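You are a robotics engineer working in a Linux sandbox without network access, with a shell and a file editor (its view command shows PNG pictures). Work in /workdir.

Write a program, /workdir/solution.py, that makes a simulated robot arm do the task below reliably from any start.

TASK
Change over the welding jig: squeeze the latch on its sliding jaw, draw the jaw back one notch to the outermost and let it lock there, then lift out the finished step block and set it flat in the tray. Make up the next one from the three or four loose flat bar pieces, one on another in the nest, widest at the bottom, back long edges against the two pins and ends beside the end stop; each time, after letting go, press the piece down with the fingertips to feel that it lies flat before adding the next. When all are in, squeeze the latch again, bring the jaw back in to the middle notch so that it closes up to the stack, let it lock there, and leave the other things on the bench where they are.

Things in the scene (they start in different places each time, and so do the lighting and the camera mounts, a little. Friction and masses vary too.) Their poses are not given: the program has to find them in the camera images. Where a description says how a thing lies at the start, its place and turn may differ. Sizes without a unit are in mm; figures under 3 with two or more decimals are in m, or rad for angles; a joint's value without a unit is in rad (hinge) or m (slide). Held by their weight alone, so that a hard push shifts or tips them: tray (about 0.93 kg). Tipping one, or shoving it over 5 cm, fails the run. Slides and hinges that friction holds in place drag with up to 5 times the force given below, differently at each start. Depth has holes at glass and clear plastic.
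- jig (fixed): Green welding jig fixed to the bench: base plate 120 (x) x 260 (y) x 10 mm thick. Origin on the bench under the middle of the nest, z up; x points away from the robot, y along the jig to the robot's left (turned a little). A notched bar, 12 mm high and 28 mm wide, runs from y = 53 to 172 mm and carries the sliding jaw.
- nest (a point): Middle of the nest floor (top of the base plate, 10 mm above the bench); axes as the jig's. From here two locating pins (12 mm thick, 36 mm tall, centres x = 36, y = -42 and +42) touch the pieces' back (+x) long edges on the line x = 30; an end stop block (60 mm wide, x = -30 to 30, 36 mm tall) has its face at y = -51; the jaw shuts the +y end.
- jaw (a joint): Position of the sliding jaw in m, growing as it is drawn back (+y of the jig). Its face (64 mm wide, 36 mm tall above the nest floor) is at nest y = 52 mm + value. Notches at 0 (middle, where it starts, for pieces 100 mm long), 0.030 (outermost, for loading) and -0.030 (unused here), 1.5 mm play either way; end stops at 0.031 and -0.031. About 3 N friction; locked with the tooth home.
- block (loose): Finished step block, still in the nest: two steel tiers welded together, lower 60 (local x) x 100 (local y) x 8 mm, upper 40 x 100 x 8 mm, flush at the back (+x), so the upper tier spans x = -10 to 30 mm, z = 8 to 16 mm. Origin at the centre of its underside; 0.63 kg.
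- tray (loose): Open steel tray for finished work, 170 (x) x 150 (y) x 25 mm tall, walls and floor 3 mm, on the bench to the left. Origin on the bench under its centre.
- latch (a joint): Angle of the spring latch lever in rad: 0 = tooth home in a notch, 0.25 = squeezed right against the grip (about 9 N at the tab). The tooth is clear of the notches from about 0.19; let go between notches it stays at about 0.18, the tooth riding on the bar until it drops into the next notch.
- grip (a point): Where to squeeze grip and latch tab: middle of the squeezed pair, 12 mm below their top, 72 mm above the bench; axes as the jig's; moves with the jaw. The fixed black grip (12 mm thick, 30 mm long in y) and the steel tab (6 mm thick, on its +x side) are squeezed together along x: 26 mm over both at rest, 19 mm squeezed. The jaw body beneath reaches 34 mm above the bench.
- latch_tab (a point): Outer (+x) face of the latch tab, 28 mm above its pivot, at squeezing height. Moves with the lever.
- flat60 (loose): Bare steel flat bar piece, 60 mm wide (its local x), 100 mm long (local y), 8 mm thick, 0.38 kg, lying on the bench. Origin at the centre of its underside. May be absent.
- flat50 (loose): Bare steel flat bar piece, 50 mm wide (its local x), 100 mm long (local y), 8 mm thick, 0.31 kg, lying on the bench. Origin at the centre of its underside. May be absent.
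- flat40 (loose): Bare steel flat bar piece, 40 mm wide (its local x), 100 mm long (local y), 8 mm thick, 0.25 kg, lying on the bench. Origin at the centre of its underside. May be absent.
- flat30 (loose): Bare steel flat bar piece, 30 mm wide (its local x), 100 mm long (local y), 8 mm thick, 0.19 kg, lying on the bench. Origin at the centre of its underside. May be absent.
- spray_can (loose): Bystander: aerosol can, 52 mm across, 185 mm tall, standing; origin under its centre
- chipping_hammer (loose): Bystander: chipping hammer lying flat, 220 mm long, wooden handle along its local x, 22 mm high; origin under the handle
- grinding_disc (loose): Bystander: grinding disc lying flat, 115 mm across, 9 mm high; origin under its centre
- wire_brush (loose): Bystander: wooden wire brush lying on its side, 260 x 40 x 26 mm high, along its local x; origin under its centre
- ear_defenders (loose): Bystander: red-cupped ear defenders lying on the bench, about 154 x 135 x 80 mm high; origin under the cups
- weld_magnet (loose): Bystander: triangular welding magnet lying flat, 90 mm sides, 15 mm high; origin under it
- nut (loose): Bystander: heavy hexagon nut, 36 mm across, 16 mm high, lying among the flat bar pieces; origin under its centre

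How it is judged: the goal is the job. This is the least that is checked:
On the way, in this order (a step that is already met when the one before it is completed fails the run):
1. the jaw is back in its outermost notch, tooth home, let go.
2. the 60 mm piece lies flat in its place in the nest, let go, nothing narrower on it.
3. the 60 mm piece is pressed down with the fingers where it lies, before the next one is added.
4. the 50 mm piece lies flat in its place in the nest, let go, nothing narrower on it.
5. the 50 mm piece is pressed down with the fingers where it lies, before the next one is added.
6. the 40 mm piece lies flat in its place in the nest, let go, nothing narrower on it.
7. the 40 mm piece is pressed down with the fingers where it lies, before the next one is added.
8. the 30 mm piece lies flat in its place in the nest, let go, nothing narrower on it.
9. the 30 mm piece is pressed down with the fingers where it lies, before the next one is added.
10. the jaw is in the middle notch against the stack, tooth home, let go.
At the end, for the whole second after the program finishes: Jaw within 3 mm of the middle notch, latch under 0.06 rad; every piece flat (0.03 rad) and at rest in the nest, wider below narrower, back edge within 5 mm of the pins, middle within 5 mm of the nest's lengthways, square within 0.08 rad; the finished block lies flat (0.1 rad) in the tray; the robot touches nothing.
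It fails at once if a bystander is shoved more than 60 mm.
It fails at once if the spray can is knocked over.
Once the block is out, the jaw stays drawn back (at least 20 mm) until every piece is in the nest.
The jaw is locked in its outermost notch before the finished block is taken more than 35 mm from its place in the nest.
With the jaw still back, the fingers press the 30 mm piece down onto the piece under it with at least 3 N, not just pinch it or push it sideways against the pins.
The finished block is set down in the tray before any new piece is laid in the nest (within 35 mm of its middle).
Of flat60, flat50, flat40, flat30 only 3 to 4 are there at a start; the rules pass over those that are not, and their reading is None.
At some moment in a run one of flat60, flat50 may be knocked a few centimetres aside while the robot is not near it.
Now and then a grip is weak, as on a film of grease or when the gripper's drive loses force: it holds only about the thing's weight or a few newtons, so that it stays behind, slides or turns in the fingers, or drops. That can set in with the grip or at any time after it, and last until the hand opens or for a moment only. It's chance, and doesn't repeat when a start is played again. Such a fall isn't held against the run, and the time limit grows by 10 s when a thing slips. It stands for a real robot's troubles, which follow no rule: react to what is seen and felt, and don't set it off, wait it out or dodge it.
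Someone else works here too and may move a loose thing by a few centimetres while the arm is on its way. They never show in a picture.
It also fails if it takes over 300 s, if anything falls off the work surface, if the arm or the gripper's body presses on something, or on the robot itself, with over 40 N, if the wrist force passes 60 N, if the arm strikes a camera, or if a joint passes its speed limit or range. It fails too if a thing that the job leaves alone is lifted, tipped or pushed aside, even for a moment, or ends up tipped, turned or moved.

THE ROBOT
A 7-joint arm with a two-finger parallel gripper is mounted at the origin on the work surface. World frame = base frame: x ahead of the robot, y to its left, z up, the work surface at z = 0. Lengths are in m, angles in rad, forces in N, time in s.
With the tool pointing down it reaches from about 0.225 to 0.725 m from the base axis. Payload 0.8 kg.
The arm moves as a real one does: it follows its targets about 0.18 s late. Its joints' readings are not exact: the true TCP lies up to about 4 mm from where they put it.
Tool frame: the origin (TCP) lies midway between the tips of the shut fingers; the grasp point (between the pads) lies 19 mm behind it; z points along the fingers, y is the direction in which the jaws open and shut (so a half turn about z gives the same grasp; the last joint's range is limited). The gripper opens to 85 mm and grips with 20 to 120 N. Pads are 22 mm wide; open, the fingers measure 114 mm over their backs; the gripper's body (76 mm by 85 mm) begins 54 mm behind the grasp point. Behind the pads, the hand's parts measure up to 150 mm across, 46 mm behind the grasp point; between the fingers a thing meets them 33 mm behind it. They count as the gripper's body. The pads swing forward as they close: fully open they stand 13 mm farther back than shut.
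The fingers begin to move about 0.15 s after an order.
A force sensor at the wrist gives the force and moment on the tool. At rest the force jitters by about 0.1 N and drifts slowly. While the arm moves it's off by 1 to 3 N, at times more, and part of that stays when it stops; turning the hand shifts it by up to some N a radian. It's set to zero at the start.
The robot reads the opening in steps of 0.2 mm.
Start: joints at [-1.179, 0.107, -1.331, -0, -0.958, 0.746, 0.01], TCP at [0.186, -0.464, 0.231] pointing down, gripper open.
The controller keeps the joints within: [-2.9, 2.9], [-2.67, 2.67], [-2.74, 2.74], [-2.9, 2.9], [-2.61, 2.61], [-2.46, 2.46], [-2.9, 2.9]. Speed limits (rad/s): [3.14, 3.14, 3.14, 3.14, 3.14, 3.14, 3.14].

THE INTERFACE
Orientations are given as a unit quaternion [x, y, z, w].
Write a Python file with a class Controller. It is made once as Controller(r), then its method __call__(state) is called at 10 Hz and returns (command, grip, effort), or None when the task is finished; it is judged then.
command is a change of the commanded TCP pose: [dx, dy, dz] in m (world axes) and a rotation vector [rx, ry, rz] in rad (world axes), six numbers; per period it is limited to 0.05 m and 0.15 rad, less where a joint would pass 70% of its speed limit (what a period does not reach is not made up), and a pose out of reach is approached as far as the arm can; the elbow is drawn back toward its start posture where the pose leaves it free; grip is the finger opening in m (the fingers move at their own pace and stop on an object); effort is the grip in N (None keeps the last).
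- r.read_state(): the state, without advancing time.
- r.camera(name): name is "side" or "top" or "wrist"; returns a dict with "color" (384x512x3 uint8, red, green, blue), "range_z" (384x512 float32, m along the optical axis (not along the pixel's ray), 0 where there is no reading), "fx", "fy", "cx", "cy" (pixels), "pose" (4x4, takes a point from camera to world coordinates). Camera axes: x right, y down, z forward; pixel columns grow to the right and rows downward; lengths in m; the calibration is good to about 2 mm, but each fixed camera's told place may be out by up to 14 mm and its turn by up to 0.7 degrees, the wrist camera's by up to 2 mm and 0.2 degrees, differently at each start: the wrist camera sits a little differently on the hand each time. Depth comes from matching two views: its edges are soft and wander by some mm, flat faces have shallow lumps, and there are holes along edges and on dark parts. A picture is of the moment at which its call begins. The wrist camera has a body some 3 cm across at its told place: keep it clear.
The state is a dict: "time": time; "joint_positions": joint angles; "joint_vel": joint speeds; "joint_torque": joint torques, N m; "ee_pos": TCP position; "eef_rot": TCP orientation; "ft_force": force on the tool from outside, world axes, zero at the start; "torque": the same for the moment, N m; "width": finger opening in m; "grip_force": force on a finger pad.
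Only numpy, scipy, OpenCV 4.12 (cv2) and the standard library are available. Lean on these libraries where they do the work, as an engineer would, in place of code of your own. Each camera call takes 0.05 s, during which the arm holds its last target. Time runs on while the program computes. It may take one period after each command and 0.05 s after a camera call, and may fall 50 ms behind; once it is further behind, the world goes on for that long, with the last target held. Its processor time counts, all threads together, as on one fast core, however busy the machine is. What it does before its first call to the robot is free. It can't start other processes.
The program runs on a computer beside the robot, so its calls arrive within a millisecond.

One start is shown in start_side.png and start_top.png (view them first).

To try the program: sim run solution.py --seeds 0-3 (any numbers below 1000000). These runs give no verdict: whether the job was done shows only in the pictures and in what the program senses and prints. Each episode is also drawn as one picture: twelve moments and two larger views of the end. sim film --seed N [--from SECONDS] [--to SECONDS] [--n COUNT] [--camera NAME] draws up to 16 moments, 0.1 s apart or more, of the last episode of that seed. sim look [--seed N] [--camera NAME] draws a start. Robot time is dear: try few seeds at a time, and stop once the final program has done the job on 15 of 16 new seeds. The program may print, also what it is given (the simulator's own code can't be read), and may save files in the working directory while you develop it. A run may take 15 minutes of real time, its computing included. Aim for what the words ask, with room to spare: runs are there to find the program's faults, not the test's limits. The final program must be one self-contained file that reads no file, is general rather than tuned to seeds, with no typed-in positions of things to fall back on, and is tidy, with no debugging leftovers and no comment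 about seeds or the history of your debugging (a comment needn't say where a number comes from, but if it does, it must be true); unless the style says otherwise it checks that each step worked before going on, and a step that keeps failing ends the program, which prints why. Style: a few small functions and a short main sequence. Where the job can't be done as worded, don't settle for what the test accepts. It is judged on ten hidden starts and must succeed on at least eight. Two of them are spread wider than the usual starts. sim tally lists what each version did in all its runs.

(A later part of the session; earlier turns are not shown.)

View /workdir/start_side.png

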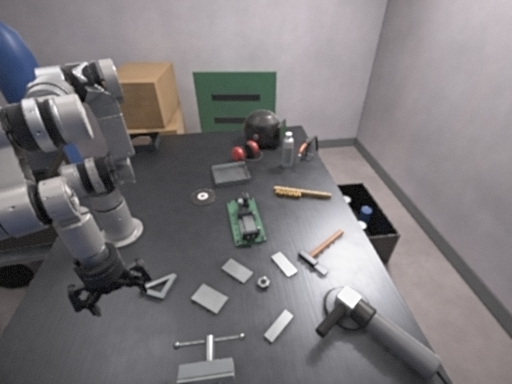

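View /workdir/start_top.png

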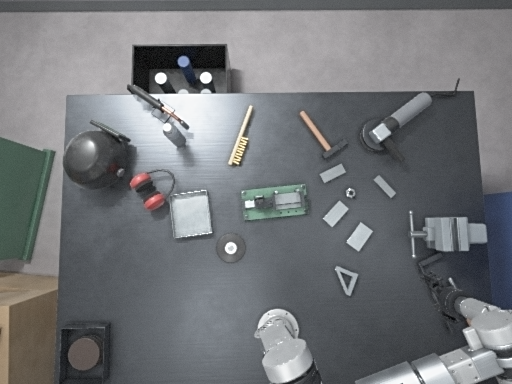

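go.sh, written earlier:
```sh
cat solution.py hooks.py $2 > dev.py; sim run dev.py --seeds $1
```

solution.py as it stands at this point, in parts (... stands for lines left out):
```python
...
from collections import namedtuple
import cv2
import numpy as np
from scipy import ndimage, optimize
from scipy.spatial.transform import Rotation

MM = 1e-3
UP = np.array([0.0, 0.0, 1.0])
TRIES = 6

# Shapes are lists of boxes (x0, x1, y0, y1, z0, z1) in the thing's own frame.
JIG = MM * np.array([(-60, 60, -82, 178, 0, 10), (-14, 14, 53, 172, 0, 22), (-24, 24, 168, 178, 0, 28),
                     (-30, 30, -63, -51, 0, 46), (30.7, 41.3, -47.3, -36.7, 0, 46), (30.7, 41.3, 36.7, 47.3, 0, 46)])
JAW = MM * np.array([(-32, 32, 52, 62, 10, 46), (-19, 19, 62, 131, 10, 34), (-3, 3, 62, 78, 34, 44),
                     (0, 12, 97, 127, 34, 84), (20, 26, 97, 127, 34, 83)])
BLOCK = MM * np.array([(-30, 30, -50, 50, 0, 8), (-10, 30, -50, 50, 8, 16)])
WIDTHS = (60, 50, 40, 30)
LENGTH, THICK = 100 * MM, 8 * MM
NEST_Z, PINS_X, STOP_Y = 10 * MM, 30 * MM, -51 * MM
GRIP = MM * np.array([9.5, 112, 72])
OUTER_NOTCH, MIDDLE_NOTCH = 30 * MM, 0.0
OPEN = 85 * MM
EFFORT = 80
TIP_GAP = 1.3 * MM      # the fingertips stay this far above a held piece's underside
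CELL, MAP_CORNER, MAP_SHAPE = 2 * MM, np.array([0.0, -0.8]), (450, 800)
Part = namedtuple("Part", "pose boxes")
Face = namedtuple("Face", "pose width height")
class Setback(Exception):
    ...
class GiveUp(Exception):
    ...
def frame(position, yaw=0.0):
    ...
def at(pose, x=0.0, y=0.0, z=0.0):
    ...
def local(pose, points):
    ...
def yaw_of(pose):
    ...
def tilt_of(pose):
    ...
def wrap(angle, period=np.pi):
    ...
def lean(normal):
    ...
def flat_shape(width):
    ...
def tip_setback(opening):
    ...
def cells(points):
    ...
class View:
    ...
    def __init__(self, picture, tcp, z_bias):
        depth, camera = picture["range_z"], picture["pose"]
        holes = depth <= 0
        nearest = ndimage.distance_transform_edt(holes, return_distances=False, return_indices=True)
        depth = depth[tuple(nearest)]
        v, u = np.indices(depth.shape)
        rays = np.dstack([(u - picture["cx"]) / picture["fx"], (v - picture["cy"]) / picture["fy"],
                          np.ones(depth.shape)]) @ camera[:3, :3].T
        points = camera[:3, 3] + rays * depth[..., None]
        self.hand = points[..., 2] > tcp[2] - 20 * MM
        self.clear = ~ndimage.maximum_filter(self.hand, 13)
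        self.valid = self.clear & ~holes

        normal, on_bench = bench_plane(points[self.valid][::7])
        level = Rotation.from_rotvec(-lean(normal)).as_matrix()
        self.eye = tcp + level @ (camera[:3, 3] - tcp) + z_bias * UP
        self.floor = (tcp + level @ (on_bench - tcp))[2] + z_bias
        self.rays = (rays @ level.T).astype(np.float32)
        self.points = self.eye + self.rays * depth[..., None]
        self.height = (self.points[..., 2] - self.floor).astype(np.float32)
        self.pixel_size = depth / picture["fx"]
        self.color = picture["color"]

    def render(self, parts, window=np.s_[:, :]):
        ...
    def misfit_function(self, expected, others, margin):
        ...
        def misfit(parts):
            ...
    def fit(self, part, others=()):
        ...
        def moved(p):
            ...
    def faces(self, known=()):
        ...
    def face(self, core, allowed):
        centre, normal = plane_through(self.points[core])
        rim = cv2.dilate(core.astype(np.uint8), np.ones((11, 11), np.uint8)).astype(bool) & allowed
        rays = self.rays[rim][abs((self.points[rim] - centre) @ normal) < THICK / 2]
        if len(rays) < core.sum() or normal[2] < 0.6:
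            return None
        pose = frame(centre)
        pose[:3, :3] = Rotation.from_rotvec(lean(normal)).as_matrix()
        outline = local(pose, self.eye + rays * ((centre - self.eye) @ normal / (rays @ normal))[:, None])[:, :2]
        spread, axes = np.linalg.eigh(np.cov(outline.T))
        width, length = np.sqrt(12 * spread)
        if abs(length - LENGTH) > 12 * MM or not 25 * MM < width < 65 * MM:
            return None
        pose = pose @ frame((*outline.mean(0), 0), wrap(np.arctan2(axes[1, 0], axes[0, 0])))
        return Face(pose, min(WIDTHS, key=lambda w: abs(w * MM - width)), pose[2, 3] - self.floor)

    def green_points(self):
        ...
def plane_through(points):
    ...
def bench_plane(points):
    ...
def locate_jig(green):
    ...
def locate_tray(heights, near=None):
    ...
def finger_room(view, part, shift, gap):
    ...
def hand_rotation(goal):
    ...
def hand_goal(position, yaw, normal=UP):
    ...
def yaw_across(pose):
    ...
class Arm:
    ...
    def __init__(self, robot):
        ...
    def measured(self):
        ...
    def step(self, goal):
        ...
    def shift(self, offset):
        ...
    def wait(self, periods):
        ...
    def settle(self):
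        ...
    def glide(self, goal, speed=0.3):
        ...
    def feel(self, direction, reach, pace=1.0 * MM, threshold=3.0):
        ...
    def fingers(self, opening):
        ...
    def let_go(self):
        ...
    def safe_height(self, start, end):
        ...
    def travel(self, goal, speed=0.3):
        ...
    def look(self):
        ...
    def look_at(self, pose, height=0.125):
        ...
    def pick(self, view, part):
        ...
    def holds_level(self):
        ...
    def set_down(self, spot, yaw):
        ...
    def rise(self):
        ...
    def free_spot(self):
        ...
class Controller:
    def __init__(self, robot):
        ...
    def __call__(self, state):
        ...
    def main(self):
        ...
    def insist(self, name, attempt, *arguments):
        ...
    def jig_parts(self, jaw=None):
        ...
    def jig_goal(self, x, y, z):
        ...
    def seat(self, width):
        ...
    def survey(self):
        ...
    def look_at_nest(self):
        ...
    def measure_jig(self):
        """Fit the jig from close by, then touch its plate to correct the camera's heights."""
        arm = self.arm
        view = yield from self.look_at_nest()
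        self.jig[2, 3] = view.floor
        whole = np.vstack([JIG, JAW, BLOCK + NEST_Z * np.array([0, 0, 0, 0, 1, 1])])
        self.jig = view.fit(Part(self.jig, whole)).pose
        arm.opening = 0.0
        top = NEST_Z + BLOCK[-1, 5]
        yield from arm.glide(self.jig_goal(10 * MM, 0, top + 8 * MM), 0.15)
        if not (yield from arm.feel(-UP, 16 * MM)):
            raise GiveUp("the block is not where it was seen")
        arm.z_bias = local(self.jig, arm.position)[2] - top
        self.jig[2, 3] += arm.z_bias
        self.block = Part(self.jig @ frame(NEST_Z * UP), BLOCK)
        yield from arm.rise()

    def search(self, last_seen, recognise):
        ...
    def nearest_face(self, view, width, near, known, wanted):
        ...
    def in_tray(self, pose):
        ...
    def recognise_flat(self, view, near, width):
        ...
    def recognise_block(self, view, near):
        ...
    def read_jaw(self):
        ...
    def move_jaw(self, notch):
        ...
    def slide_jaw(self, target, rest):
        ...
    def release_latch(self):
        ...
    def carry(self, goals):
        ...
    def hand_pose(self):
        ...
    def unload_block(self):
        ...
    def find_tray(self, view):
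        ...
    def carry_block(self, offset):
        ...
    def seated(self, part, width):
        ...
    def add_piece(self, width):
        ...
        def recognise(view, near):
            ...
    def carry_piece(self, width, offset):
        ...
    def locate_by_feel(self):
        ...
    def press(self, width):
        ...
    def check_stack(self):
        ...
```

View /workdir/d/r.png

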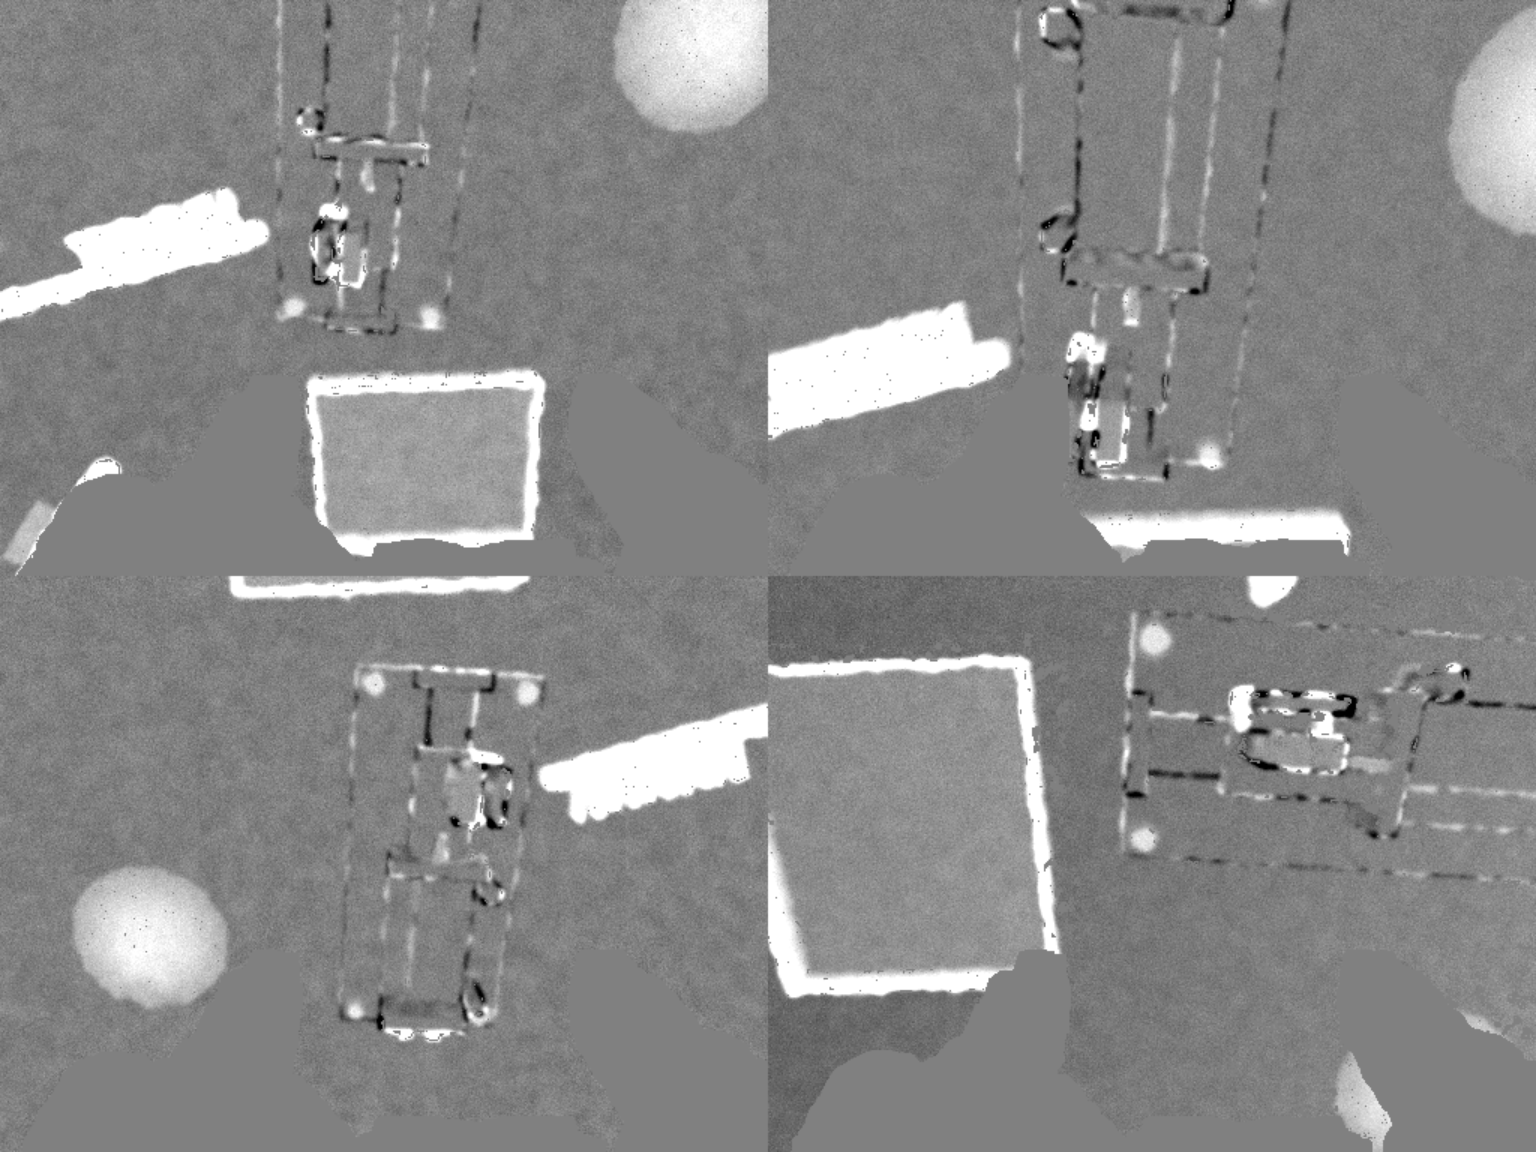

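```bash
cd /workdir; python3 - <<'E'
s=open('solution.py').read()
def rep(a,b):
    global s
    assert s.count(a)==1,a
    s=s.replace(a,b)
rep("(-60, 60, -82, 178, 0, 10), (-14, 14, 53, 172, 0, 22), (-24, 24, 168, 178, 0, 28)","(-60, 60, -80, 180, 0, 10), (-14, 14, 53, 172, 0, 22), (-23, 23, 170, 179, 0, 28)")
rep("""        self.hand = points[..., 2] > tcp[2] - 20 * MM
        self.clear = ~ndimage.maximum_filter(self.hand, 13)
""","""        hand = points[..., 2] > tcp[2] - 20 * MM
        self.clear = ~ndimage.maximum_filter(hand, 13)
""")
rep("""astype(bool) & allowed
        rays = self.rays[rim][abs((self.points[rim] - centre) @ normal) < THICK / 2]
        if len(rays) < core.sum() or normal[2] < 0.6:
""","""astype(bool)
        cut_off = rim.sum() > (rim & self.clear)[1:-1, 1:-1].sum()
        rays = self.rays[rim & allowed & (abs((self.points - centre) @ normal) < THICK / 2)]
        if cut_off or len(rays) < core.sum() or normal[2] < 0.6:
""")
rep("""        whole = np.vstack([JIG, JAW, BLOCK + NEST_Z * np.array([0, 0, 0, 0, 1, 1])])
        self.jig = view.fit(Part(self.jig, whole)).pose
""","""        for _ in range(2):
            self.block = view.fit(Part(self.jig @ frame(NEST_Z * UP), BLOCK), self.jig_parts())
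            self.jig = view.fit(Part(self.jig, np.vstack([JIG, JAW])), [self.block]).pose
""")
rep("""        self.block = Part(self.jig @ frame(NEST_Z * UP), BLOCK)
        yield from arm.rise()""","""        self.block.pose[2, 3] += arm.z_bias
        yield from arm.rise()""")
open('solution.py','w').write(s)
E
bash go.sh 0
```

```text
seed 0: ran (197.39 s, 2.99 s of it while the program computed)
  peaks (forces smoothed over 0.04 s; joint_speed as a share of its limit): {'wrist_N': 16.49, 'joint_speed': 0.5}; upsets: ['flat60 knocked at 135.0 s']
  printed:
    ID 042b4f03
      10.9 tray score 0.61 [0.557 0.353 0.   ] 0.05 cpu 0.71
      10.9 survey {30: array([ 0.3841, -0.2211]), 60: array([ 0.4866, -0.1646]), 50: array([ 0.4687, -0.3463])} jig [0.5966 0.0541 0.    ] -0.048 tray [0.557 0.353 0.   ] 0.05
      17.1   feel [-0. -0. -1.] True [10.9 -0.6 27.9]
      17.7 jig [ 0.5952  0.0572 -0.0007] -0.063 bias 1.93
      18.5 jaw 0.5
      27.8 slid [  9.1 143.7  63.8] 0.017459 [ 3.7087 -3.661   3.3343]
      30.7 jaw 31.0
      31.0 found 60 [-1.4 -0.1 10.1] yaw -0.005 tilt 0.003
      34.0 picked off -0.0 w 57.5 gf 90 [ 2.7 -0.8  0.6]
      38.1 tray score 0.41 [0.557 0.353 0.   ] 0.05 cpu 0.69
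      41.0   feel [-0. -0. -1.] True [-56.  293.2   0.4]
      43.1 found 60 [-56.4 293.5   3. ] yaw 0.117 tilt 0.004
      43.1 tray score 0.56 [0.557 0.353 0.   ] 0.05 cpu 0.72
      47.4 found 60 [ -94.4 -228.4    0.2] yaw -1.478 tilt 0.002
      50.2 picked off 0.0 w 57.0 gf 89 [-3.2 -2.1  2.1]
      55.1   feel [-0. -0. -1.] True [-1.6  6.3 14.3]
      56.0   feel [-0. -1. -0.] True [-0.1  4.  14.9]
      57.0   feel [ 1. -0.  0.] True [-0.1  4.  14.6]
      59.3 found 60 [-6.7  3.8 16.1] yaw -0.003 tilt 0.120
      62.0 picked off 0.0 w 56.8 gf 88 [ 2.6 -0.8  2.1]
      63.9   feel [-0. -0. -1.] True [-5.2  3.   8.1]
      64.8   feel [-0. -1. -0.] True [-5.   3.   8.1]
      66.4   feel [ 1. -0.  0.] True [0.1 3.1 8.3]
      68.6 found 60 [-0.4  2.6 10.1] yaw 0.003 tilt 0.001
      71.3 picked off 0.0 w 56.8 gf 89 [ 0.5 -0.4  3.3]
      73.1   feel [-0. -0. -1.] True [-1.3  8.9 15.2]
      74.0   feel [-0. -1. -0.] True [ 0.2  6.8 15.8]
      75.0   feel [ 1. -0.  0.] True [ 0.2  6.8 15.5]
      77.3 found 60 [-6.1  6.4 16.3] yaw 0.002 tilt 0.122
      80.0 picked off 0.0 w 56.8 gf 88 [ 2.6 -0.9  2. ]
      81.6   feel [-0. -0. -1.] True [-2.2  6.8 14.9]
      82.5   feel [-0. -1. -0.] True [ 0.   5.3 15.5]
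      83.5   feel [ 1. -0.  0.] True [ 0.2  5.3 15.1]
    84.9 s, lay in the 60 mm piece: it does not lie in its place
      86.2 found 60 [-5.6  5.  16.2] yaw 0.009 tilt 0.121
      88.8 picked off -0.0 w 56.8 gf 87 [ 2.4 -0.9  1.9]
      90.5   feel [-0. -0. -1.] True [-1.9  6.8 14.6]
      91.4   feel [-0. -1. -0.] True [ 0.2  5.4 15.4]
      92.4   feel [ 1. -0.  0.] True [ 0.2  5.5 15. ]
      94.6 found 60 [-5.4  4.7 16.2] yaw 0.005 tilt 0.121
      97.3 picked off -0.0 w 56.8 gf 87 [ 2.7 -0.9  2. ]
      98.9   feel [-0. -0. -1.] True [-1.8  6.7 14.6]
      99.9   feel [-0. -1. -0.] True [ 0.2  4.4 15.3]
     100.9   feel [ 1. -0.  0.] True [ 0.2  4.5 14.9]
     103.2 found 60 [-5.5  4.1 16.1] yaw 0.002 tilt 0.120
     105.9 picked off 0.0 w 56.8 gf 88 [ 2.9 -0.8  2.1]
     107.9   feel [-0. -0. -1.] True [-1.4  6.5 10.6]
     108.8   feel [-0. -1. -0.] True [-0.5  5.  10.6]
     109.7   feel [ 1. -0.  0.] True [-0.1  5.1 10.5]
     111.9 found 60 [-4.5  5.  16.2] yaw 0.001 tilt 0.121
     114.5 picked off 0.0 w 56.8 gf 87 [ 2.6 -1.   2. ]
     116.2   feel [-0. -0. -1.] True [-1.7  6.7 14.6]
     117.1   feel [-0. -1. -0.] True [ 0.1  5.3 15.4]
     118.1   feel [ 1. -0.  0.] True [ 0.1  5.3 15. ]
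    119.5 s, lay in the 60 mm piece: it does not lie in its place
     120.8 found 60 [-5.5  5.5 16.2] yaw 0.004 tilt 0.122
     123.5 picked off -0.0 w 56.8 gf 88 [ 2.6 -0.8  1.9]
     124.8   feel [-0. -0. -1.] True [-3.1  6.4 13.8]
     126.1   feel [-0. -1. -0.] True [-3.3  0.5 11.4]
     127.4   feel [ 1. -0.  0.] True [ 0.2  0.8 11. ]
     129.7 found 60 [-0.1  0.1 10.1] yaw 0.000 tilt 0.002
     132.3   feel [-0. -0. -1.] True [ 0.9 -0.5 18. ]
     133.8 pressed (60,)
     136.3 found 50 [ -98.3 -410.1    0.1] yaw -1.347 tilt 0.004
     139.1 picked off 0.0 w 47.1 gf 84 [ 3.5 -5.7  1.1]
     144.3   feel [-0. -0. -1.] True [ 0.8  4.9 19.7]
     145.6   feel [-0. -1. -0.] True [-1.5 -1.6 19.3]
     147.0   feel [ 1. -0.  0.] True [ 5.3 -1.3 18.8]
    155.5 s, lay in the 50 mm piece: it is not in sight
    163.5 s, lay in the 50 mm piece: it is not in sight
    171.5 s, lay in the 50 mm piece: it is not in sight
    179.6 s, lay in the 50 mm piece: it is not in sight
    187.6 s, lay in the 50 mm piece: it is not in sight
    195.6 s, lay in the 50 mm piece: it is not in sight
    Stopped: could not lay in the 50 mm piece in 6 tries
seed 0 drawn, picture: /workdir/pics/film_3_0.png
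1 run
```

View /workdir/pics/film_3_0.png

```bash
cd /workdir; ls d/042b4f03; cat > show.py <<'E'
import sys,glob,pickle
from solution import *
d=sys.argv[1];fs=sorted(glob.glob(f'd/{d}*/*.pkl'));ts=np.array([float(f.split('/')[-1][:-4]) for f in fs]);R=[]
for t in sys.argv[2:]:
    f=fs[abs(ts-float(t)).argmin()];p,st,b=pickle.load(open(f,'rb'));v=View(p,st['ee_pos'],b)
    h=cv2.applyColorMap(np.clip((v.height+.005)/.065*255,0,255).astype('u1'),cv2.COLORMAP_TURBO);h[p['range_z']==0]=0
    im=np.vstack([p['color'][...,::-1],h]);cv2.putText(im,f[-9:-4],(5,20),0,.7,(0,255,255),2);R.append(im)
cv2.imwrite('d/s.png',np.hstack(R))
E
cat > tr.py <<'E'
import sys,glob,pickle
from solution import *
np.set_printoptions(precision=1,suppress=True,linewidth=200,threshold=100000)
T,j,_=pickle.load(open(glob.glob(f'd/{sys.argv[1]}*/trace.pk')[0],'rb'));T=T[(T[:,0]>=float(sys.argv[2]))&(T[:,0]<=float(sys.argv[3]))]
print(np.c_[T[:,0],local(j,T[:,1:4])*1e3,local(j,T[:,4:7])*1e3,T[:,7:10]@j[:3,:3],T[:,10]*1e3,T[:,11]])
E
python3 show.py 042b 53.5 59.3 135.9 149; python3 tr.py 042b 19.5 30;python3 tr.py 042b 53 58; python3 tr.py 042b 143 148
```

View /workdir/d/s.png

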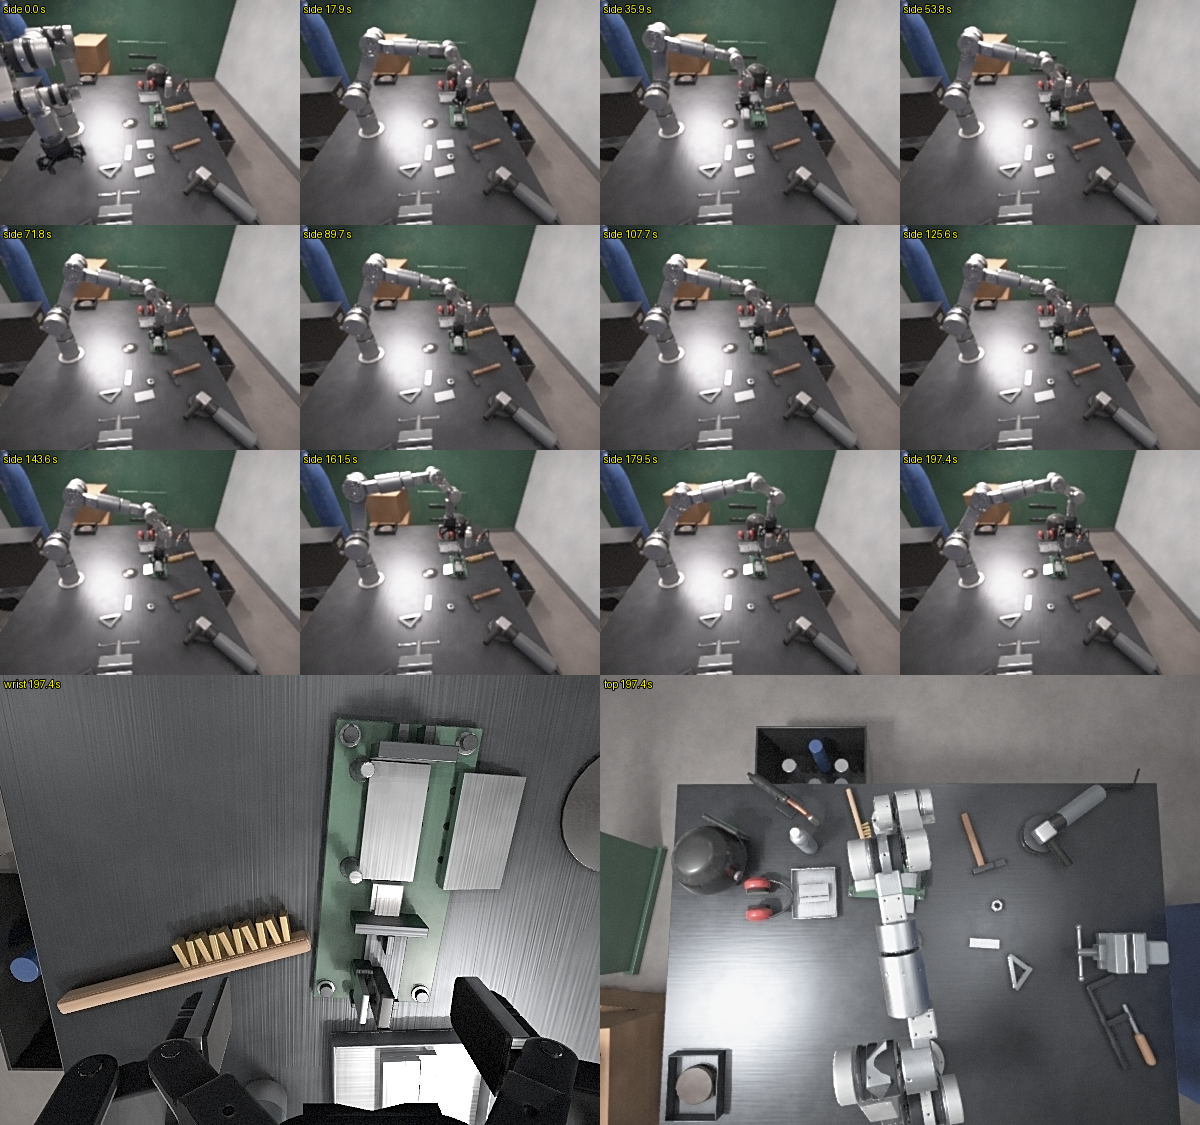

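```text
002.2.pkl
003.5.pkl
004.7.pkl
005.9.pkl
007.2.pkl
008.4.pkl
009.7.pkl
010.9.pkl
014.3.pkl
018.5.pkl
030.7.pkl
031.0.pkl
038.1.pkl
039.2.pkl
043.1.pkl
047.4.pkl
053.0.pkl
059.3.pkl
062.2.pkl
068.6.pkl
071.6.pkl
077.3.pkl
080.2.pkl
086.2.pkl
089.0.pkl
094.6.pkl
097.5.pkl
103.2.pkl
106.1.pkl
111.9.pkl
114.7.pkl
120.8.pkl
123.7.pkl
129.7.pkl
136.3.pkl
142.4.pkl
149.1.pkl
150.1.pkl
151.3.pkl
152.7.pkl
154.0.pkl
155.5.pkl
157.2.pkl
158.2.pkl
159.3.pkl
160.7.pkl
162.0.pkl
163.5.pkl
165.2.pkl
166.2.pkl
167.3.pkl
168.7.pkl
170.0.pkl
171.5.pkl
173.2.pkl
174.2.pkl
175.4.pkl
176.8.pkl
178.1.pkl
179.6.pkl
181.3.pkl
182.3.pkl
183.4.pkl
184.8.pkl
186.1.pkl
187.6.pkl
189.3.pkl
190.3.pkl
191.4.pkl
192.8.pkl
194.1.pkl
195.6.pkl
trace.pk
[[ 19.6  14.7 112.7 100.7  12.5 112.5  84.5   2.1  -0.6   0.7  46.    0. ]
 [ 19.7  13.8 112.6  92.1  12.5 112.5  75.9   1.6  -0.3  -0.3  46.    0. ]
 [ 19.8  12.8 112.5  82.6  12.5 112.5  68.6   1.7  -0.5  -0.   46.    0. ]
 [ 19.9  12.7 112.7  74.8  12.5 112.5  63.7   1.2  -1.   -0.4  46.    0. ]
 [ 20.   12.6 112.8  68.6  12.5 112.5  62.    1.8  -0.9  -0.1  46.    0. ]
 [ 20.1  12.4 113.   64.9  12.5 112.5  62.    1.8  -0.4  -0.3  46.    0. ]
 [ 20.2  12.7 113.2  63.8  12.5 112.5  62.    1.8  -0.6   0.3  46.    0. ]
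 [ 20.3  13.1 113.3  63.7  12.5 112.5  62.    1.7  -0.6   0.1  46.    0. ]
 [ 20.4  13.  113.4  63.4  12.5 112.5  62.    1.7  -0.6   0.1  46.    0. ]
 [ 20.5  12.9 113.3  63.2  12.5 112.5  62.    1.8  -0.6   0.1  40.    0. ]
 [ 20.6  12.4 113.3  63.1  12.5 112.5  62.   -0.7  -0.6   8.2  25.2   7.2]
 [ 20.7   9.3 113.3  63.7  12.4 112.5  62.   -7.7  -3.2   5.9  17.7  83.6]
 [ 20.8   9.3 113.3  63.6  11.8 112.5  62.   -7.8  -2.9   6.6  17.7  83.5]
 [ 20.9   9.3 113.3  63.7  11.2 112.5  62.   -7.4  -2.2   7.8  17.7  83.4]
 [ 21.    9.3 113.3  63.7  10.7 112.5  62.   -6.6  -2.    7.2  17.7  82.7]
 [ 21.1   9.3 113.3  63.7  10.2 112.5  62.   -5.8  -2.2   6.8  17.7  81.8]
 [ 21.2   9.3 113.3  63.7   9.7 112.5  62.   -5.3  -2.4   6.6  17.7  80.9]
 [ 21.3   9.3 113.3  63.7   9.3 112.5  62.   -4.5  -2.1   6.3  17.7  80.2]
 [ 21.4   9.3 113.3  63.7   8.9 112.5  62.   -4.1  -2.2   6.2  17.7  79.4]
 [ 21.5   9.3 113.3  63.7   8.6 112.5  62.   -3.5  -2.2   5.8  17.7  78.8]
 [ 21.6   9.3 113.3  63.7   8.4 114.5  62.   -2.9  -2.3   5.4  17.7  78.2]
 [ 21.7   9.3 113.3  63.7   8.3 116.5  62.   -2.5  -3.9   5.3  17.7  78.1]
 [ 21.8   9.3 113.3  63.7   8.1 118.5  62.   -1.8  -5.6   5.3  17.5  78. ]
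 [ 21.9   9.3 113.3  63.7   8.  120.5  62.   -1.4  -7.8   5.4  17.5  78. ]
 [ 22.    9.3 113.3  63.7   8.  122.5  62.   -1.4  -9.7   5.9  17.5  78.4]
 [ 22.1   9.3 113.3  63.7   7.9 124.5  62.   -1.3 -11.9   6.1  17.5  78.8]
 [ 22.2   9.3 113.8  63.6   7.8 126.5  62.   -1.4 -12.9   6.2  17.5  79.1]
 [ 22.3   9.3 115.8  63.7   7.7 128.5  62.   -1.  -12.7   6.2  17.5  78.6]
 [ 22.4   9.3 117.7  63.7   7.6 130.5  62.   -0.6 -12.4   6.1  17.5  78.5]
 [ 22.5   9.3 119.7  63.6   7.5 132.5  62.   -0.5 -12.8   5.9  17.5  78.4]
 [ 22.6   9.2 121.7  63.7   7.5 134.5  62.   -0.8 -12.7   6.2  17.5  78.4]
 [ 22.7   9.2 123.7  63.6   7.4 136.5  62.   -0.5 -13.1   5.9  17.5  78.3]
 [ 22.8   9.2 125.7  63.7   7.3 138.5  62.   -0.4 -13.    5.9  17.5  78.2]
 [ 22.9   9.2 127.7  63.7   7.2 140.5  62.   -0.2 -12.4   6.   17.5  78.2]
 [ 23.    9.2 129.7  63.6   7.2 142.5  62.   -0.6 -12.8   5.9  17.5  78.1]
 [ 23.1   9.2 131.7  63.6   7.1 144.5  62.   -0.3 -13.1   6.4  17.5  78.1]
 [ 23.2   9.2 133.7  63.7   7.1 146.5  62.   -0.5 -12.7   5.9  17.5  78.1]
 [ 23.3   9.2 135.7  63.7   7.  148.5  62.   -0.2 -12.7   5.9  17.5  78.1]
 [ 23.4   9.2 137.7  63.7   6.9 150.3  62.    0.  -12.6   6.   17.5  78. ]
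 [ 23.5   9.1 139.6  63.7   6.9 151.6  62.    0.1 -13.    6.   17.5  78. ]
 [ 23.6   9.1 141.2  63.7   6.8 152.4  62.    0.4 -12.7   6.   17.5  78. ]
 [ 23.7   9.1 142.4  63.7   6.8 152.8  62.   -0.3 -12.8   6.1  17.5  78. ]
 [ 23.8   9.1 143.1  63.7   6.7 153.1  62.    0.2 -12.6   6.2  17.5  78. ]
 [ 23.9   9.1 143.5  63.7   6.7 152.8  62.    0.3 -12.7   6.3  17.5  78. ]
 [ 24.    9.1 143.7  63.7   6.6 152.5  62.    0.3 -12.6   5.8  17.5  78. ]
 [ 24.1   9.1 143.7  63.7   6.6 152.2  62.    0.4 -12.5   5.7  17.5  78. ]
 [ 24.2   9.1 143.7  63.7   6.6 151.9  62.    0.3 -12.5   5.8  17.5  78. ]
 [ 24.3   9.1 143.7  63.7   6.5 151.6  62.    0.3 -12.5   5.8  17.5  78. ]
 [ 24.4   9.1 143.7  63.6   6.5 151.3  62.    0.2 -12.5   5.8  17.5  78. ]
 [ 24.5   9.1 143.6  63.7   6.4 151.   62.    0.2 -12.5   5.9  17.5  78. ]
 [ 24.6   9.1 143.7  63.7   6.4 150.7  62.    0.2 -12.3   5.8  17.5  78.1]
 [ 24.7   9.1 143.7  63.7   6.3 150.4  62.    0.4 -11.9   6.   17.5  78. ]
 [ 24.8   9.2 143.7  63.7   6.3 150.1  62.    0.1 -11.4   5.9  17.5  77.9]
 [ 24.9   9.1 143.7  63.7   6.2 149.8  62.    0.2 -11.    5.7  17.5  77.9]
 [ 25.    9.1 143.7  63.7   6.2 149.5  62.    0.3 -10.8   5.6  17.5  77.8]
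 [ 25.1   9.1 143.6  63.7   6.1 149.2  62.    0.3 -10.4   5.5  17.5  77.8]
 [ 25.2   9.1 143.7  63.7   6.1 148.9  62.    0.3 -10.    5.4  17.5  77.7]
 [ 25.3   9.1 143.7  63.7   6.1 148.6  62.    0.3  -9.5   5.4  17.5  77.7]
 [ 25.4   9.2 143.7  63.7   6.  148.3  62.    0.3  -9.1   5.2  17.5  77.7]
 [ 25.5   9.2 143.7  63.7   6.  148.   62.    0.4  -8.6   5.1  17.5  77.6]
 [ 25.6   9.1 143.6  63.7   5.9 147.7  62.    0.4  -8.3   5.2  17.5  77.6]
 [ 25.7   9.1 143.7  63.7   5.9 147.4  62.    0.4  -7.9   5.   17.5  77.5]
 [ 25.8   9.2 143.7  63.7   5.9 147.1  62.    0.5  -7.6   5.   17.5  77.5]
 [ 25.9   9.1 143.7  63.7   5.8 146.8  62.    0.5  -7.2   5.   17.5  77.5]
 [ 26.    9.2 143.7  63.7   5.8 146.5  62.    0.4  -7.    4.9  17.5  77.4]
 [ 26.1   9.1 143.7  63.7   5.7 146.2  62.    0.7  -6.7   4.7  17.5  77.4]
 [ 26.2   9.2 143.6  63.7   5.7 145.9  62.    0.7  -6.4   4.6  17.5  77.4]
 [ 26.3   9.2 143.7  63.7   5.7 145.6  62.    0.6  -6.2   4.6  17.5  77.3]
 [ 26.4   9.2 143.7  63.7   5.6 145.3  62.    0.9  -5.8   4.5  17.5  77.3]
 [ 26.5   9.1 143.7  63.7   5.6 145.   62.    0.7  -5.6   4.4  17.5  77.3]
 [ 26.6   9.1 143.7  63.7   5.6 144.7  62.    1.4  -5.6   4.4  17.5  77.3]
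 [ 26.7   9.1 143.7  63.7   5.6 144.4  62.    1.9  -5.6   4.3  17.5  77.2]
 [ 26.8   9.1 143.7  63.7   5.6 144.1  62.    2.3  -5.7   4.1  17.5  77.2]
 [ 26.9   9.1 143.7  63.7   5.6 143.8  62.    2.9  -5.8   4.1  17.5  77.2]
 [ 27.    9.1 143.7  63.7   5.6 143.5  62.    3.1  -5.6   4.1  17.5  77.2]
 [ 27.1   9.1 143.7  63.7   5.7 143.2  62.    3.6  -5.3   3.9  17.5  77.2]
 [ 27.2   9.1 143.7  63.7   5.7 142.9  62.    4.   -5.1   3.9  17.5  77.2]
 [ 27.3   9.1 143.7  63.7   5.8 142.6  62.    4.5  -4.8   3.8  17.5  77.2]
 [ 27.4   9.1 143.7  63.7   5.9 142.3  62.    4.9  -4.6   3.7  17.5  77.2]
 [ 27.5   9.1 143.7  63.7   6.  142.   62.    5.   -4.2   3.7  17.5  77.2]
 [ 27.6   9.1 143.7  63.7   6.  143.7  62.    5.4  -4.    3.7  17.5  77.2]
 [ 27.7   9.1 143.8  63.8   6.  143.7  62.    5.5  -4.    3.5  17.5  77.2]
 [ 27.8   9.1 143.7  63.8   6.  143.7  62.    5.7  -4.1   3.5  17.5  77.2]
 [ 27.9   9.1 143.8  63.7   6.  143.7  62.    5.8  -4.1   3.5  17.5  77.2]
 [ 28.   10.4 143.9  63.4   6.  143.7  62.   10.4  -3.6   2.4  23.2   4.2]
 [ 28.1   7.3 143.9  62.5   6.  143.7  62.    7.7  -4.8   1.6  33.8   2.9]
 [ 28.2   7.5 143.8  62.4   6.  143.7  62.    7.6  -3.3   0.8  34.    2.8]
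 [ 28.3   7.4 143.8  62.5   6.  143.7  62.    7.1  -3.2   0.4  34.    2.7]
 [ 28.4   9.  143.9  63.1   6.  143.7  62.   10.8  -4.5  -1.5  28.1   3.7]
 [ 28.5  10.3 143.9  63.4   6.  143.7  62.   11.   -4.9  -0.3  23.6   4.5]
 [ 28.6  10.4 143.9  63.4   6.  143.7  62.   11.2  -3.7   0.9  23.6   4.5]
 [ 28.7  10.2 143.9  63.4   6.  143.7  62.   11.   -4.7   0.7  23.6   4.6]
 [ 28.8   8.6 143.8  62.9   6.  143.7  62.    7.4  -3.9   1.9  29.6   3.7]
 [ 28.9   3.6 143.8  61.3   6.  143.7  62.    2.2  -3.2   2.1  43.3   1.8]
 [ 29.    3.4 144.3  61.3   6.  143.7  62.    4.2  -2.4  -0.1  44.    1.2]
 [ 29.1   3.4 144.3  61.3   6.  143.7  62.    4.2  -2.9   0.1  44.    1.1]
 [ 29.2   3.4 144.3  61.4   6.  143.7  66.6   4.1  -2.8  -0.6  44.    1.1]
 [ 29.3   3.4 144.8  62.1   6.  143.7  78.8   4.   -1.6  -2.7  44.    1.1]
 [ 29.4   3.4 145.7  69.1   6.  143.7  93.9   3.4  -0.7  -2.9  44.    1. ]
 [ 29.5   3.8 145.8  84.3   6.  143.7 106.    1.4  -0.2  -0.3  44.    0. ]
 [ 29.6   6.3 146.3  99.2   6.  143.7 110.7   1.4  -0.4   0.4  44.    0. ]
 [ 29.7   6.5 146.1 107.7   6.1 138.1 111.6   1.6  -0.2   0.3  44.    0. ]
 [ 29.8   5.3 143.2 110.5   6.3 122.3 114.3   0.8   1.    0.2  49.9   0. ]
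 [ 29.9   5.9 132.7 113.9   6.8  99.5 118.2   1.8   0.8  -0.5  64.3   0. ]
 [ 30.    7.1 114.1 117.4   7.2  74.2 122.5   2.4   1.2  -0.8  78.2   0. ]]
[[ 53.1 -90.9   4.9  35.9 -87.4   6.   35.2   1.3  -0.3  -3.1  57.   87.9]
 [ 53.2 -89.1   5.3  35.5 -80.1   6.   34.3   1.7  -0.9  -3.3  57.   87.9]
 [ 53.3 -84.3   6.   34.6 -68.7   6.   32.9   0.7  -0.2  -3.3  57.   87.9]
 [ 53.4 -75.5   6.3  33.4 -54.9   6.   31.2   0.9  -0.2  -2.8  57.   87.9]
 [ 53.5 -63.9   6.2  31.7 -40.1   6.   29.3   1.2  -1.1  -3.7  57.   87.9]
 [ 53.6 -50.6   6.1  29.6 -26.3   6.   27.6   1.6  -0.4  -3.7  57.   87.9]
 [ 53.7 -36.9   6.   27.5 -14.9   6.   26.2   1.8   0.3  -3.7  57.   87.9]
 [ 53.8 -24.6   5.9  25.5  -7.6   6.   25.3   1.6  -0.6  -3.7  57.   87.9]
 [ 53.9 -15.1   5.8  23.8  -5.    6.   25.    2.1  -0.3  -4.1  57.   87.9]
 [ 54.   -9.7   5.7  23.   -5.    6.   21.2   1.8  -0.5  -3.2  57.   87.9]
 [ 54.1  -6.5   5.8  21.9  -5.    6.   13.6   2.4  -1.1  -2.7  57.   87.9]
 [ 54.2  -5.9   5.8  17.8  -5.    6.    9.8   1.3  -1.3   0.4  57.   88.4]
 [ 54.3  -4.4   5.9  16.5  -5.    6.    9.8  -0.6  -1.9   6.3  57.   88.9]
 [ 54.4  -2.6   6.2  15.6  -5.    6.    9.8  -0.6  -1.5   9.3  57.   89.2]
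 [ 54.5  -2.5   6.2  15.4  -5.    6.    9.8  -1.3  -1.6  10.   57.   89.3]
 [ 54.6  -2.5   6.2  15.3  -5.    6.    8.8  -1.3  -1.9  10.6  57.   89.4]
 [ 54.7  -2.5   6.2  15.1  -5.    6.    7.8  -1.9  -1.9  11.6  57.   89.5]
 [ 54.8  -2.4   6.2  14.8  -5.    6.    6.8  -2.2  -2.3  12.8  57.   89.6]
 [ 54.9  -1.8   6.2  14.5  -5.    6.    5.8  -2.3  -2.4  13.8  57.   89.7]
 [ 55.   -1.6   6.3  14.2  -5.    6.    8.8  -2.6  -2.4  14.6  57.   89.8]
 [ 55.1  -1.6   6.3  14.3  -5.    6.    8.8  -2.7  -2.5  14.6  57.   89.8]
 [ 55.2  -1.6   6.2  14.3  -5.    6.   10.   -2.6  -2.3  14.4  57.   89.8]
 [ 55.3  -1.7   6.3  14.4  -5.    6.   10.   -2.4  -2.2  14.1  57.   89.8]
 [ 55.4  -1.7   6.2  14.5  -5.    5.   10.   -2.2  -2.   13.5  57.   89.7]
 [ 55.5  -1.7   6.2  14.6  -5.    4.   10.   -1.9  -1.1  13.   57.   89.6]
 [ 55.6  -1.5   6.2  14.7  -5.    3.   10.   -1.8  -0.1  12.5  57.   89.6]
 [ 55.7  -0.5   5.5  14.9  -5.    2.   10.   -0.3   0.3  11.2  57.   89.4]
 [ 55.8  -0.2   5.   14.9  -5.    1.   10.   -0.6   1.1  10.6  57.   89.4]
 [ 55.9  -0.1   4.1  15.   -5.    4.7  10.   -0.4   0.8  10.2  57.   89.3]
 [ 56.   -0.1   4.   14.9  -5.    4.7  10.   -0.3  -0.5  10.3  57.   89.3]
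 [ 56.1  -0.1   4.   14.9  -5.    5.7  10.    0.   -1.5  10.3  57.   89.3]
 [ 56.2  -0.1   4.1  14.9  -5.    5.7  10.   -0.   -2.5  10.1  57.   89.3]
 [ 56.3  -0.1   4.   15.   -4.    5.7  10.    0.1  -2.7  10.2  57.   89.3]
 [ 56.4  -0.1   4.   15.   -3.    5.7  10.   -0.8  -2.9  10.8  57.   89.4]
 [ 56.5  -0.1   4.   15.   -2.    5.7  10.   -1.3  -3.   11.2  57.   89.4]
 [ 56.6  -0.1   4.   14.9  -1.    5.7  10.   -2.   -3.1  11.8  57.   89.5]
 [ 56.7  -0.1   4.   14.8   0.    5.7  10.   -2.9  -3.2  12.5  57.   89.6]
 [ 56.8  -0.1   4.   14.7   1.    5.7  10.   -3.8  -3.6  13.1  57.   89.6]
 [ 56.9  -0.1   4.   14.6  -5.    5.7  10.   -4.   -3.6  13.4  57.   89.7]
 [ 57.   -0.1   4.   14.6  -5.    5.7  10.   -2.4  -3.1  11.5  57.   89.4]
 [ 57.1  -0.1   4.   14.8  -5.3   5.7   9.   -1.4  -2.8  10.7  57.   89.4]
 [ 57.2  -0.1   4.   14.7  -5.3   5.7   9.   -1.1  -3.2  11.7  57.   89.5]
 [ 57.3  -0.1   4.   14.7  -5.3   5.7   9.   -1.1  -3.   12.3  57.   89.5]
 [ 57.4  -0.1   4.   14.7  -5.3   5.7   9.   -1.   -3.   12.4  57.   89.5]
 [ 57.5   0.5   4.3  13.3  -5.3   5.7   9.    3.1  -0.9   1.5  63.    0. ]
 [ 57.6  -3.3   4.7   9.5  -5.3   5.7   9.    1.   -0.5  -0.7  66.1   0. ]
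 [ 57.7  -2.5   5.   10.3  -5.3   5.7   9.    2.   -0.5   0.3  66.1   0. ]
 [ 57.8  -4.    5.1   9.3  -5.3   5.7  13.6   2.2  -0.6   0.2  66.1   0.1]
 [ 57.9  -5.2   4.9  10.   -5.3   5.7  26.3   2.9  -0.5  -1.2  66.1   0.4]]
[[143.1 -45.6   5.2  30.1 -21.3   6.   27.7   1.3   0.3  -3.1  47.1  83.3]
 [143.2 -31.9   5.1  27.9  -9.9   6.   26.2   1.7   0.   -2.7  47.1  83.3]
 [143.3 -19.6   5.   25.9  -2.6   6.   25.3   1.5  -0.5  -2.6  47.1  83.3]
 [143.4 -10.1   4.9  24.2  -0.    6.   25.    2.1  -0.7  -3.2  47.1  83.3]
 [143.5  -4.8   4.7  23.4  -0.    6.   22.3   2.4  -0.2  -3.   47.1  83.3]
 [143.6  -1.8   4.8  22.9  -0.    6.   19.7   2.1  -0.4  -2.6  47.1  83.3]
 [143.7  -1.2   4.8  21.3  -0.    6.   19.7   1.8  -0.6  -1.6  47.1  83.4]
 [143.8  -0.9   4.8  21.   -0.    6.   19.7   1.   -0.5  -0.7  47.1  83.6]
 [143.9  -0.4   4.9  20.8  -0.    6.   18.7   1.1  -0.4  -0.1  47.1  83.6]
 [144.   -0.    4.9  20.5  -0.    6.   17.7   0.6  -0.4   1.2  47.1  83.7]
 [144.1   0.4   4.9  20.1  -0.    6.   16.7   0.6  -0.6   2.7  47.1  83.9]
 [144.2   0.8   5.   19.6  -0.    6.   18.8   0.3  -0.8   4.2  47.1  84. ]
 [144.3   0.8   4.9  19.7  -0.    6.   18.8   0.2  -0.9   4.   47.1  84. ]
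 [144.4   0.8   5.   19.6  -0.    6.   20.    0.1  -0.8   4.   47.1  84. ]
 [144.5   0.9   5.   19.6  -0.    6.   20.    0.2  -0.8   4.1  47.1  84. ]
 [144.6   0.9   5.   19.7  -0.    5.   20.    0.7  -0.8   3.9  47.1  84. ]
 [144.7   0.8   4.9  19.6   0.    4.   20.    0.6   0.3   3.8  47.1  84. ]
 [144.8   1.    4.6  19.8   0.    3.   20.    1.2   0.8   3.1  47.1  84. ]
 [144.9   1.    3.1  19.9   0.    2.   20.    2.2   0.4   2.2  47.1  83.9]
 [145.   -0.5   1.2  18.7   0.    1.   20.    2.5  -0.5  -2.6  47.1  83.3]
 [145.1  -3.9  -0.7  16.3   0.    0.   20.    0.9  -0.4  -3.9  47.1  83.3]
 [145.2  -1.7  -1.1  18.2   0.   -1.   20.    2.5  -0.3  -2.7  47.1  83.3]
 [145.3  -1.9  -1.5  18.7   0.   -2.   20.    1.7   0.9  -3.   47.1  83.3]
 [145.4  -1.8  -1.5  19.1   0.   -3.   20.    1.2   2.4  -3.4  47.1  83.3]
 [145.5  -1.5  -1.6  19.3   0.   -0.5  20.    1.2   3.7  -3.3  47.1  83.3]
 [145.6  -1.5  -1.6  19.3   0.   -0.5  20.    1.2   3.4  -3.3  47.1  83.3]
 [145.7  -1.5  -1.6  19.3   0.    0.5  20.    1.1   3.4  -3.5  47.1  83.3]
 [145.8  -1.3  -1.5  19.4   0.    0.5  20.    1.4   2.3  -3.5  47.1  83.3]
 [145.9  -0.6  -1.5  20.1   1.    0.5  20.    1.1   1.9  -3.2  47.1  83.3]
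 [146.    0.8  -1.5  21.    2.    0.5  20.    1.1   1.3  -2.6  47.1  83.3]
 [146.1   2.3  -1.5  21.3   3.    0.5  20.    1.5   1.3  -3.   47.1  83.3]
 [146.2   2.7  -1.5  20.8   4.    0.5  20.    1.4   0.9  -2.9  47.1  83.3]
 [146.3   3.3  -1.5  20.3   5.    0.5  20.    1.5   0.6  -2.9  47.1  83.3]
 [146.4   4.2  -1.5  20.1   6.    0.5  20.    1.4   0.2  -3.   47.1  83.3]
 [146.5   5.1  -1.5  20.    7.    0.5  20.    1.4  -0.1  -3.2  47.1  83.3]
 [146.6   5.2  -1.5  19.8   8.    0.5  20.    0.7  -0.5  -2.9  47.1  83.3]
 [146.7   5.2  -1.5  19.5   9.    0.5  20.   -0.5  -0.5  -2.6  47.1  83.4]
 [146.8   5.2  -1.4  19.2  10.    0.5  20.   -1.6  -0.4  -2.2  47.1  83.4]
 [146.9   5.3  -1.3  18.9   6.6   0.5  20.   -2.5  -0.8  -2.2  47.1  83.4]
 [147.    5.3  -1.3  18.8   6.6   0.5  20.   -2.6  -1.   -3.4  47.1  83.3]
 [147.1   5.3  -1.3  18.8   6.3   0.5  19.   -2.5  -1.2  -3.5  47.1  83.3]
 [147.2   5.3  -1.2  18.8   6.3   0.5  19.   -2.9  -1.3  -3.1  47.1  83.3]
 [147.3   5.3  -1.2  18.8   6.3   0.5  19.   -3.   -1.5  -3.1  47.1  83.3]
 [147.4   5.3  -1.2  18.8   6.3   0.5  19.   -3.1  -1.5  -3.3  47.1  83.3]
 [147.5   6.9  -0.6  18.9   6.3   0.5  19.   -1.2  -0.9  -2.3  53.    2.4]
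 [147.6   9.2   0.1  21.    6.3   0.5  19.   -1.8  -0.7  -0.2  56.1   1.6]
 [147.7   8.9   0.1  20.2   6.3   0.5  19.   -1.   -0.5  -1.2  56.1   1.2]
 [147.8   9.1   0.1  20.9   6.3   0.5  24.4  -0.7  -0.1  -0.9  56.1   1.1]
 [147.9   8.9  -0.1  22.3   6.3   0.5  39.4   2.   -0.3  -0.7  56.1   0. ]
 [148.    7.2  -0.5  31.4   6.3   0.5  59.8   1.   -0.5  -0.   56.1   0. ]]
```

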